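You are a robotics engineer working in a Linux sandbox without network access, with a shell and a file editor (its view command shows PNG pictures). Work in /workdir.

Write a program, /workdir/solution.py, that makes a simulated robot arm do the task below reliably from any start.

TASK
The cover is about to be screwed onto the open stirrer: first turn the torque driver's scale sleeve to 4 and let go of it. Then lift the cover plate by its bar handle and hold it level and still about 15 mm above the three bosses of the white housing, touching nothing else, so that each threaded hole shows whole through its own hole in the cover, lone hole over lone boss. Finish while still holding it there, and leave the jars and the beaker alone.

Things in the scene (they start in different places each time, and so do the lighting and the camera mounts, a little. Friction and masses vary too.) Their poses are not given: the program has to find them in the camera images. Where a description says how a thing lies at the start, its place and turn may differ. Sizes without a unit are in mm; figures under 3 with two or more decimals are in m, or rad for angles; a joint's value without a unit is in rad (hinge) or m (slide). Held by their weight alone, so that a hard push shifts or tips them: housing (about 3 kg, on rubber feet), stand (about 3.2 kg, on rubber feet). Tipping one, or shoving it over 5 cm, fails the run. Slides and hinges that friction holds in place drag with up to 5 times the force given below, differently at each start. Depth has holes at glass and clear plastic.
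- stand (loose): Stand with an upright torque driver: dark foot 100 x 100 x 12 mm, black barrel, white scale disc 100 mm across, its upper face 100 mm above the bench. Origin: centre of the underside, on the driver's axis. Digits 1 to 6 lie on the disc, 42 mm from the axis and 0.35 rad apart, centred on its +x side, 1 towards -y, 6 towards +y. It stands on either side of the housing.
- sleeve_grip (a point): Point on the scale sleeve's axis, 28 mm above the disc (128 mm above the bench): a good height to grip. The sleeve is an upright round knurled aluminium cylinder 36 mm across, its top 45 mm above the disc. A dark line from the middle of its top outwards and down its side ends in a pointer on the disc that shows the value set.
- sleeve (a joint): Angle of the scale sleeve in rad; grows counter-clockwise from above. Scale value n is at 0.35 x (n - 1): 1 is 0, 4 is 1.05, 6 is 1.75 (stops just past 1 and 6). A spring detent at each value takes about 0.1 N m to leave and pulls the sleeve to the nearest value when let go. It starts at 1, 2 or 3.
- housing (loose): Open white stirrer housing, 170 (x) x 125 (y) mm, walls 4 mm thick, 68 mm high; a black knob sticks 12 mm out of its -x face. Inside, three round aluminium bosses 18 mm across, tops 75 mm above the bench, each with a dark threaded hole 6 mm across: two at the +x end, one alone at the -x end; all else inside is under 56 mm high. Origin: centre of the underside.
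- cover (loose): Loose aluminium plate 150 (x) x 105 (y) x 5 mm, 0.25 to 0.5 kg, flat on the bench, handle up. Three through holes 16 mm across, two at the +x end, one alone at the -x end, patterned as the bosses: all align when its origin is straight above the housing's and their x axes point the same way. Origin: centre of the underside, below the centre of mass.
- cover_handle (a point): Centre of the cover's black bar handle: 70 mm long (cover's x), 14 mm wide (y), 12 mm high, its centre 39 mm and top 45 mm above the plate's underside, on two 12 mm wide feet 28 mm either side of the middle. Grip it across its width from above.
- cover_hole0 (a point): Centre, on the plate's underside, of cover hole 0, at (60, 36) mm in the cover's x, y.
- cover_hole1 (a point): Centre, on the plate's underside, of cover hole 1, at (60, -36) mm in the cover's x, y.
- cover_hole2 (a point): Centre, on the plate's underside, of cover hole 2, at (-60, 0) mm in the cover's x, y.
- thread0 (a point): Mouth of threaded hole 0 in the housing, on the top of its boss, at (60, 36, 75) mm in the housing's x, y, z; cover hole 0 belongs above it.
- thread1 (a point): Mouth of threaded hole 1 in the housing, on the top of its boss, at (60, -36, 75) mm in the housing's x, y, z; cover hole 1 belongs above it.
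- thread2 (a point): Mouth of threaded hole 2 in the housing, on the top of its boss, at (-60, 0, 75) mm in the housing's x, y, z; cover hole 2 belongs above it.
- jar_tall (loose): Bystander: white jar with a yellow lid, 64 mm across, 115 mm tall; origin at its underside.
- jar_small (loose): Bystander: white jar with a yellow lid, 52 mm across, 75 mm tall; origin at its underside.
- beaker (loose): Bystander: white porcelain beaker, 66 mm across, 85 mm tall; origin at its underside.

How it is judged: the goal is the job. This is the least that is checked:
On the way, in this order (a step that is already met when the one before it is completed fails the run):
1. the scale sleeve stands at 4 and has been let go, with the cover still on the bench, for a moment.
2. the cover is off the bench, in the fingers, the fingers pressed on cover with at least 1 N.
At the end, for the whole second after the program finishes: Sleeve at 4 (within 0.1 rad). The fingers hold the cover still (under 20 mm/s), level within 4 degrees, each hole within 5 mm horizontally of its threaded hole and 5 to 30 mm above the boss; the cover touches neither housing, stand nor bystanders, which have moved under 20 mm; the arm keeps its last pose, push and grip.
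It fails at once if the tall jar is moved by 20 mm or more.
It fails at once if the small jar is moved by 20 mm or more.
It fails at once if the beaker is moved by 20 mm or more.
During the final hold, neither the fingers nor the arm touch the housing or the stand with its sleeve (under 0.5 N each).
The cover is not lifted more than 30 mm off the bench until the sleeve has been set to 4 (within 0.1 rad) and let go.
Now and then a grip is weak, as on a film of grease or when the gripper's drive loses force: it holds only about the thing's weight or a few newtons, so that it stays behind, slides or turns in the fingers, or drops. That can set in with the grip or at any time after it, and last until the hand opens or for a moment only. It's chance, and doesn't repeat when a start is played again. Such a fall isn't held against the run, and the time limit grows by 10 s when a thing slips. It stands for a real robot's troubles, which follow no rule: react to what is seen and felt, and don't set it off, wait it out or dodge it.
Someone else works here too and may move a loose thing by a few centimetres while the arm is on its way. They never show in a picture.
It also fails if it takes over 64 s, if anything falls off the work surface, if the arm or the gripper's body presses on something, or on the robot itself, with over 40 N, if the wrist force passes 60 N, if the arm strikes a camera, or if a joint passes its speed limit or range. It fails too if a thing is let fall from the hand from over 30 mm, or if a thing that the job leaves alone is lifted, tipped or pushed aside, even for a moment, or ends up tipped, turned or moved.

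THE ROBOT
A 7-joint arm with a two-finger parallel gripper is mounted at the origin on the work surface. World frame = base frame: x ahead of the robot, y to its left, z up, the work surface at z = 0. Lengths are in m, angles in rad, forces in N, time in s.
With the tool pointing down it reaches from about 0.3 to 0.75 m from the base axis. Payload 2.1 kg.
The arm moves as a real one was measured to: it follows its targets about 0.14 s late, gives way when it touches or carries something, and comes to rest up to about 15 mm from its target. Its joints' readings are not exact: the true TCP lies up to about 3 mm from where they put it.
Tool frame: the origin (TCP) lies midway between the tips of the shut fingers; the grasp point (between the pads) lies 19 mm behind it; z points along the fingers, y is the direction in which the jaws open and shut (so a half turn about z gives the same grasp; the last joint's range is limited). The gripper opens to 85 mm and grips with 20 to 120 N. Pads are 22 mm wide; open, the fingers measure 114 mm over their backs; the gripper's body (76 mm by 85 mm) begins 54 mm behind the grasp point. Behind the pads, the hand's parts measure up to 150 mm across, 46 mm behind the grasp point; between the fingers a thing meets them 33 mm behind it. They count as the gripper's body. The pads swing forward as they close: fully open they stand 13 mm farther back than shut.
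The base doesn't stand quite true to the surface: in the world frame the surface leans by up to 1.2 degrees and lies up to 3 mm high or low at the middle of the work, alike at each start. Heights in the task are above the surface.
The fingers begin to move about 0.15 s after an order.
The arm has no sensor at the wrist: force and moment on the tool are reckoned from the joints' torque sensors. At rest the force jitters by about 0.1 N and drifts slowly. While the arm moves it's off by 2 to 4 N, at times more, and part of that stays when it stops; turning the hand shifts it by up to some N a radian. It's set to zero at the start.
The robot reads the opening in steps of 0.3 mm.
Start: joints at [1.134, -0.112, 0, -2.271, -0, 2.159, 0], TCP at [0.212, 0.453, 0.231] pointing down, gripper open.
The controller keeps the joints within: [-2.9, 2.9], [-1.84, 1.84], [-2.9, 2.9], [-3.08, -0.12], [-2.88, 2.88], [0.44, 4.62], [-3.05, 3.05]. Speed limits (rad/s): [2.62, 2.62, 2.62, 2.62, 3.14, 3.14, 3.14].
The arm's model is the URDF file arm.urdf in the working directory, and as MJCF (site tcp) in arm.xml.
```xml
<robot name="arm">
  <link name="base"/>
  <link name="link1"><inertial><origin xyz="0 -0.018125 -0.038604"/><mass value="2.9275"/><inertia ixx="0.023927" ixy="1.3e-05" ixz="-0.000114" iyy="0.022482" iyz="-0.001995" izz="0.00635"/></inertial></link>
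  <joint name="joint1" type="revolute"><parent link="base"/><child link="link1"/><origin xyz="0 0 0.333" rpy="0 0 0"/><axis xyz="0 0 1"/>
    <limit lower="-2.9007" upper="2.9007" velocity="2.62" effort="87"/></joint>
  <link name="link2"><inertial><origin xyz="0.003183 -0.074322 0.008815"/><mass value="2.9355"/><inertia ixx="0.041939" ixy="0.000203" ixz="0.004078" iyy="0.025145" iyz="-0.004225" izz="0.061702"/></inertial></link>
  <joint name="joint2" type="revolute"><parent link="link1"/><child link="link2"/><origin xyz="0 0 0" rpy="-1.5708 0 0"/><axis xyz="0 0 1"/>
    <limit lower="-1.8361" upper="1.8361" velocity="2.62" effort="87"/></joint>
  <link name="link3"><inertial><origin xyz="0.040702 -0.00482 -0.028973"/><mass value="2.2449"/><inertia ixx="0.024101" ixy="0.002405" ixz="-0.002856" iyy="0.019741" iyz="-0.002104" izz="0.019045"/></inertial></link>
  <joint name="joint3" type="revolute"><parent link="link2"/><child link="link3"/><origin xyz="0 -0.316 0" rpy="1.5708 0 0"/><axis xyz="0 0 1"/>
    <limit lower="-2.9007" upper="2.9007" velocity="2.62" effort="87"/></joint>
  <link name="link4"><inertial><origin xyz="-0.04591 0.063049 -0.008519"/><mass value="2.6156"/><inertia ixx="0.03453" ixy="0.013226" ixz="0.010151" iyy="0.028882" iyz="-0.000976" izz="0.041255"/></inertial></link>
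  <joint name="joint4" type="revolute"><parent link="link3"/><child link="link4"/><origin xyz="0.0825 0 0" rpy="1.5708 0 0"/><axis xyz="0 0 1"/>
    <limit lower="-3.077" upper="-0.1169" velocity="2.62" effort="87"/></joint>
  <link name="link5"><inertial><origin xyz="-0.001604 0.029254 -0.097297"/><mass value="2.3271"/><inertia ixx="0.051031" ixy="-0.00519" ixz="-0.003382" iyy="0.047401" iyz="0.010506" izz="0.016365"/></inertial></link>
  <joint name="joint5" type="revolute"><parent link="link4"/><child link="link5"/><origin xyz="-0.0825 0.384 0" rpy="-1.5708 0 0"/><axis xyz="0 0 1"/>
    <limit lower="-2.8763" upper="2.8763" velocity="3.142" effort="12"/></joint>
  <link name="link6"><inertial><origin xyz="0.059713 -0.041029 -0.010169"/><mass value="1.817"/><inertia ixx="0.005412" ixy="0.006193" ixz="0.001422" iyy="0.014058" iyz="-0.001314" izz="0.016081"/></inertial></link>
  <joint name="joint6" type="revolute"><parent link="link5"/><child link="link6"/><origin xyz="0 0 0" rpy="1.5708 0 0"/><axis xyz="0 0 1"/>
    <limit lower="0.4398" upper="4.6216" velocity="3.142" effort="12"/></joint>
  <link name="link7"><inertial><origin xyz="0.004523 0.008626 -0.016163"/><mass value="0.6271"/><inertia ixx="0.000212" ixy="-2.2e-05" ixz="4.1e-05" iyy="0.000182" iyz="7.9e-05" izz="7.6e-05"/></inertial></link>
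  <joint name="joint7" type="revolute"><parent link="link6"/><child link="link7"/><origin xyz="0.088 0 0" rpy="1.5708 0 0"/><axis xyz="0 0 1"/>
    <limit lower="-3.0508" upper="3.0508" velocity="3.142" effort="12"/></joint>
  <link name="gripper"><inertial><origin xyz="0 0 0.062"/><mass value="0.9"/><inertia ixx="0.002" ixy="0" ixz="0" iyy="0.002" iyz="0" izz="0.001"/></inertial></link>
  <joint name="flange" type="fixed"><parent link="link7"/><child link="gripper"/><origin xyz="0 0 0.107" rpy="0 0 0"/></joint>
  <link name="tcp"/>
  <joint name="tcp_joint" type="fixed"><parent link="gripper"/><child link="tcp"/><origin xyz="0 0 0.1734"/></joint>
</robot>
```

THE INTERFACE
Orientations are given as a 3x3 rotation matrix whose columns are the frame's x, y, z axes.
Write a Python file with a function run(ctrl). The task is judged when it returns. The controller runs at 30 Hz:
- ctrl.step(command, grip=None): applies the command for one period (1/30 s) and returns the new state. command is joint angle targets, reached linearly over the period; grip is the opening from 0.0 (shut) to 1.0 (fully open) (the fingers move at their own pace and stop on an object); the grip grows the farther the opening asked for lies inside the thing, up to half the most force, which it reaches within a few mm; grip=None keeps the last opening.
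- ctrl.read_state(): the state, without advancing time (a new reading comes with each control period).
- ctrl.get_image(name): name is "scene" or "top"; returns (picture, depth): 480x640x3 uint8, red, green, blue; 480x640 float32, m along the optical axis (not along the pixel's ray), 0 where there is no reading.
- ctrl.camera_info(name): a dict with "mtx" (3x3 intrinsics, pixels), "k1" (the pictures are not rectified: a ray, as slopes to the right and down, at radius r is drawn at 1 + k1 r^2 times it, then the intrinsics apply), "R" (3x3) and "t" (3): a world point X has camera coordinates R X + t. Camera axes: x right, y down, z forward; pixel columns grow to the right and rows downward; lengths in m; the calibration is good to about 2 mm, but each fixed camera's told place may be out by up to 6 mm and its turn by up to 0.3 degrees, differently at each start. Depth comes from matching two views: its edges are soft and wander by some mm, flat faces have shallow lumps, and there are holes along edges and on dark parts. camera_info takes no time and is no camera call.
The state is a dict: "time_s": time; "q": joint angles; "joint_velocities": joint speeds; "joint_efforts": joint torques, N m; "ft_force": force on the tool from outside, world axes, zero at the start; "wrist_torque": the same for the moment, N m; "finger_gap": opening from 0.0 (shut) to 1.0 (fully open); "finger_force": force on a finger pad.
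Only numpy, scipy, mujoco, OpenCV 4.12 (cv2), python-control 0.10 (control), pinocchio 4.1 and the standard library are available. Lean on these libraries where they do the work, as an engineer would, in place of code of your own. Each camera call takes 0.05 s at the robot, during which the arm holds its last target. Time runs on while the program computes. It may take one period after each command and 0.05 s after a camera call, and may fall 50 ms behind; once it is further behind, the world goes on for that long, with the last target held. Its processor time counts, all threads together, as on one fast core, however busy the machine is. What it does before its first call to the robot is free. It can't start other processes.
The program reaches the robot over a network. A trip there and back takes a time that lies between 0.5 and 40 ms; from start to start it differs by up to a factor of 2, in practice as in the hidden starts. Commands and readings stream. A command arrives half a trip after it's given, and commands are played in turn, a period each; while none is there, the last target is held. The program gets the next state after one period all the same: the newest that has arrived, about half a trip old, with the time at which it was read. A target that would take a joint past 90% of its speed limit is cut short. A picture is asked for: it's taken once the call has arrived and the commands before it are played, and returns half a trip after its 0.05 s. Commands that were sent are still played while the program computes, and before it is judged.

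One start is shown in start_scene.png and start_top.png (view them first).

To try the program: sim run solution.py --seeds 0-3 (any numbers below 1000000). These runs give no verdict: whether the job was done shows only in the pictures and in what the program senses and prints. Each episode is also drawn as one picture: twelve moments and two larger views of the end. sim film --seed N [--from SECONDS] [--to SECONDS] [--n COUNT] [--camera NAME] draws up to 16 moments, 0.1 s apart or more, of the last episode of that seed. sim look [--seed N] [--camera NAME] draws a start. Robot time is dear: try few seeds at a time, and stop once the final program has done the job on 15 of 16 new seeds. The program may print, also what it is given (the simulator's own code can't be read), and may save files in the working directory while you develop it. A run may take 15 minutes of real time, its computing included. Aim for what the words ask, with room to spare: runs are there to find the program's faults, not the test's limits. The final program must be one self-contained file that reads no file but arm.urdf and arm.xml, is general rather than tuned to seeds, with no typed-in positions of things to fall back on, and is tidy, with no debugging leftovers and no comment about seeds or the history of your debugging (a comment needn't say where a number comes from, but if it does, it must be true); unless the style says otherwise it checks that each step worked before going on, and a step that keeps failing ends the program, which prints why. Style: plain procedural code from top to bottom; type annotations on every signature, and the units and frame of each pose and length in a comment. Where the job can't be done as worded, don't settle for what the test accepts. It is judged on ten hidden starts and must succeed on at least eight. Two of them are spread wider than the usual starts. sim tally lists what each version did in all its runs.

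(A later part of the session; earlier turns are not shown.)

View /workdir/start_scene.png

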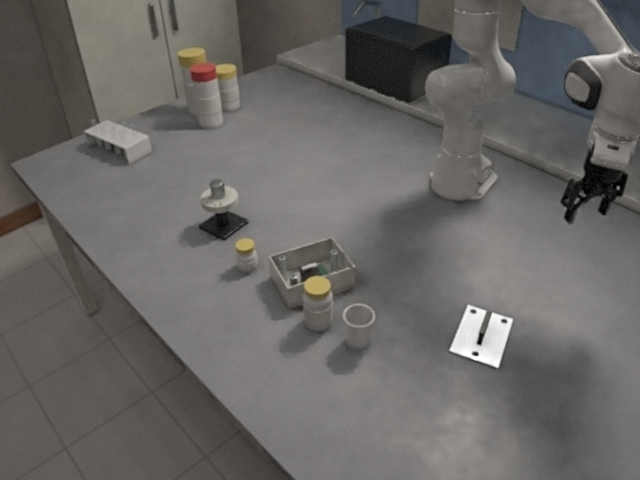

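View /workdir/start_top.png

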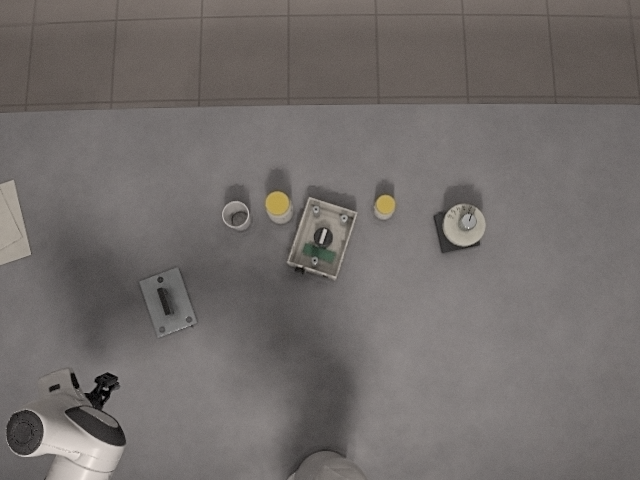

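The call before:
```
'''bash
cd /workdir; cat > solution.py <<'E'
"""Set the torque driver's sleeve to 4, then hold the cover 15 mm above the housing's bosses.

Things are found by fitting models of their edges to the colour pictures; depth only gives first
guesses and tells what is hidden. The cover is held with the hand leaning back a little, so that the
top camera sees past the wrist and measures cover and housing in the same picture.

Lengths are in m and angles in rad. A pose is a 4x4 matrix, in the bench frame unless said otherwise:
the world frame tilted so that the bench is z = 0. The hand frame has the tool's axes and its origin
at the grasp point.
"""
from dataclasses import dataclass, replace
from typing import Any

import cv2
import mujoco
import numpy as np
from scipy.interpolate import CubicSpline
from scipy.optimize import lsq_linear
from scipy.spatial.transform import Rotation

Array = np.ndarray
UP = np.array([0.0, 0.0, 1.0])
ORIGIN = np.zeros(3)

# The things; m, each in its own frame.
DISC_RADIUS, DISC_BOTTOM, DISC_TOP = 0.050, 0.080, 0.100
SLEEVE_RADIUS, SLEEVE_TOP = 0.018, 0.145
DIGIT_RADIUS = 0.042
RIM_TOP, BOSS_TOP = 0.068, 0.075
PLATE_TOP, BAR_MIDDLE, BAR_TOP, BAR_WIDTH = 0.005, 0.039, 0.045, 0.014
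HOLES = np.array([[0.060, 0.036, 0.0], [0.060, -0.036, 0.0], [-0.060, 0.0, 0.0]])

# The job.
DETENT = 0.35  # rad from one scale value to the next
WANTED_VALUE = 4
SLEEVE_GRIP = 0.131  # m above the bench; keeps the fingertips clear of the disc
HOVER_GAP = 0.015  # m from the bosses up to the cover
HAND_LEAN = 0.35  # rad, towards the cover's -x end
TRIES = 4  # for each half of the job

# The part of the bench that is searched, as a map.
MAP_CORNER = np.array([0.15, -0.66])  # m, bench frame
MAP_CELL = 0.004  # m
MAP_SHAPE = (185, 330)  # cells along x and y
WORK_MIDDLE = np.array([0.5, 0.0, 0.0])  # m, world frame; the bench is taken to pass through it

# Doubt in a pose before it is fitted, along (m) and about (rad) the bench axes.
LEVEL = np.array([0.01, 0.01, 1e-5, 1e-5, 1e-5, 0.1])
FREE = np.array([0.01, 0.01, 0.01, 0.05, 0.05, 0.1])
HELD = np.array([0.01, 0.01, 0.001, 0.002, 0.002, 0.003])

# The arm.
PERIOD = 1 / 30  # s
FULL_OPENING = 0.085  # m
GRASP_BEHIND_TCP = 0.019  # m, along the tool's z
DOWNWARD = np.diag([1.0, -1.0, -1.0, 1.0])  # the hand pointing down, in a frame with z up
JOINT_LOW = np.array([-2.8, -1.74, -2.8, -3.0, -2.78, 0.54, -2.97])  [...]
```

```text
0 val 1.90 t 0.53 h 0.153 | 0.97 [-0.77 -0.69 -7.08] | 1.00 [ 0.69  1.22 -1.51] | 0.82 [ -0.31  -0.76 -14.46] 
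1 val 3.10 t 0.49 h 0.120 | 0.94 [-0.26 -0.08  3.19] | 1.00 [0.6  0.97 1.45] | 0.79 [ 0.08 -0.26 -8.24] 
2 val 2.05 t 0.45 h 0.120 | 0.87 [-0.43  0.1  -1.83] | 1.00 [  0.78   3.74 -10.63] | 0.74 [  0.25  -0.18 -12.  ] 
3 val 3.05 t 0.45 h 0.120 | 0.99 [ -0.63  -0.7  -11.49] | 1.00 [1.28 1.98 9.67] | 0.73 [-0.07  0.53 -6.79] 
4 val 2.05 t 0.46 h 0.120 | 0.87 [ 0.3   0.12 -1.51] | 1.00 [-0.41 -0.77 10.34] | 0.80 [-0.1  0.3 -9.9] 
5 val 3.10 t 0.45 h 0.120 | 0.99 [-0.26 -0.11 -0.96] | 1.00 [  0.42  -0.06 -10.04] | 0.81 [-0.01  0.31 -4.26] 
6 val 2.80 t 0.45 h 0.120 | 0.81 [ 0.29  0.36 -7.37] | 1.00 [-0.32  0.41  0.23] | 0.80 [-0.25 -1.02 28.35] 
7 val 1.15 t 0.45 h 0.120 | 0.98 [-0.07  0.22 -1.25] | 1.00 [ 0.36  0.44 -0.35] | 0.82 [  0.37  -0.07 -14.18] 
8 val 1.85 t 0.45 h 0.151 | 0.95 [ 1.91  1.47 -4.34] | 1.00 [-0.63 -0.49 -4.11] | 0.86 [-0.39 -0.13 17.06] 
9 val 3.15 t 0.45 h 0.120 | 0.94 [0.65 0.07 3.02] | 1.00 [2.62 2.58 4.66] | 0.85 [ 0.16  0.38 -9.71] 
10 val 1.75 t 0.45 h 0.120 | 0.90 [ 0.38 -0.06  0.82] | 1.00 [0.27 0.68 0.85] | 0.77 [-0.06  0.07 -3.21] 
11 val 1.05 t 0.46 h 0.120 | 0.93 [ 0.31  0.39 -6.75] | 0.99 [-0.03  0.07 -2.89] | 0.73 [-0.16 -0.42 -0.21] 
75510
   stand 0.99 t 0.06 [1.06 1.08 1.7  1.41 1.97 1.98 1.92 2.65]
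   stand 0.98 t 0.07 [1.14 1.07 1.37 1.6  1.97 1.46 3.06 2.5 ]
  val 3.750000000000003 0.15372088125842884
   cover 0.92 t 0.08 [1.17 1.17 1.81 1.65 1.81 1.74 3.14 2.06]
   cover 0.90 t 0.08 [1.39 1.52 2.03 1.31 2.21 1.82 1.72 2.36]
   held [ 2.06 -0.42 -1.97 -0.14 -0.08 -0.11] 0.1174374750000009
   H [-0.04  0.05  0.   -0.   -0.   -0.34]
   held [-0.18 -1.69  2.37 -0.    0.16  0.01] 0.11341298099999975
   H [-0.04 -0.05  0.   -0.   -0.   -1.2 ]
   held [-0.57 -0.69 -2.51  0.05 -0.04  0.23] 0.09852990400000117
   housing 0.95 t 0.10 [1.32 1.43 1.68 1.29 2.07 2.09 1.51 2.16]
   held [-0.06  0.94  0.25  0.03  0.07 -0.01] 0.1007524660000012
   housing 0.99 t 0.10 [1.05 1.33 1.45 1.31 2.59 1.69 2.04 2.36]
33222
   stand 0.99 t 0.06 [1.29 1.4  2.16 2.22 2.98 2.35 2.85 3.88]
   stand 0.98 t 0.07 [1.63 1.24 2.13 2.04 2.35 1.91 3.14 2.44]
  val 4.150000000000003 0.12
   cover 0.99 t 0.08 [1.32 1.1  2.07 2.59 2.31 2.29 2.23 2.91]
   cover 0.99 t 0.07 [1.94 1.28 2.05 2.12 1.46 2.18 2.61 2.37]
   held [-5.04  3.24  2.77  0.06  0.05  0.29] 0.10945365599999946
   H [-0.02 -0.03  0.   -0.   -0.    0.2 ]
   held [-2.55  0.68 -3.02  0.06 -0.09  0.02] 0.1206582799999989
   H [ 0.12 -0.09  0.   -0.   -0.    2.31]
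   held [ 0.86  0.96  0.82 -0.13 -0.21 -0.17] 0.10579815299999851
   housing 1.00 t 0.11 [1.13 1.59 1.97 1.8  2.19 2.1  1.82 2.65]
   held [ 0.02  0.69  2.18 -0.04  0.03  0.05] 0.10495998100000037
   housing 0.98 t 0.10 [1.47 1.7  1.82 3.74 2.33 2.44 1.59 2.98]
07644
   stand 3.18 t 0.07 [3.47 2.9  2.12 3.26 5.01 2.4  2.67 3.9 ]
   stand 3.31 t 0.07 [3.43 3.71 3.55 3.17 1.36 2.6  2.52 3.11]
  val 3.900000000000003 0.12
   cover 0.96 t 0.09 [1.23 1.4  1.79 1.88 1.86 1.5  2.48 1.55]
   cover 0.98 t 0.08 [1.26 1.07 1.6  1.2  1.28 1.85 1.6  1.33]
   held [-0.56 -0.16 -3.31 -0.07 -0.09 -0.  ] 0.12063664999999801
   H [ 0.    0.02  0.   -0.   -0.   -0.87]
   held [ 0.24  1.63  2.28 -0.01  0.11 -0.31] 0.12807098800000105
   H [ 0.05  0.15  0.   -0.   -0.   -0.82]
   held [ 0.08  0.11  0.37  0.13 -0.18  0.03] 0.1179071460000003
   housing 1.00 t 0.11 [1.42 1.41 2.16 2.11 2.72 1.93 2.46 2.95]
   held [ 1.84  1.18  2.03 -0.   -0.01  0.5 ] 0.11164708900000164
   housing 1.00 t 0.12 [1.46 1.54 2.17 2.49 1.75 1.51 2.23 3.29]
```

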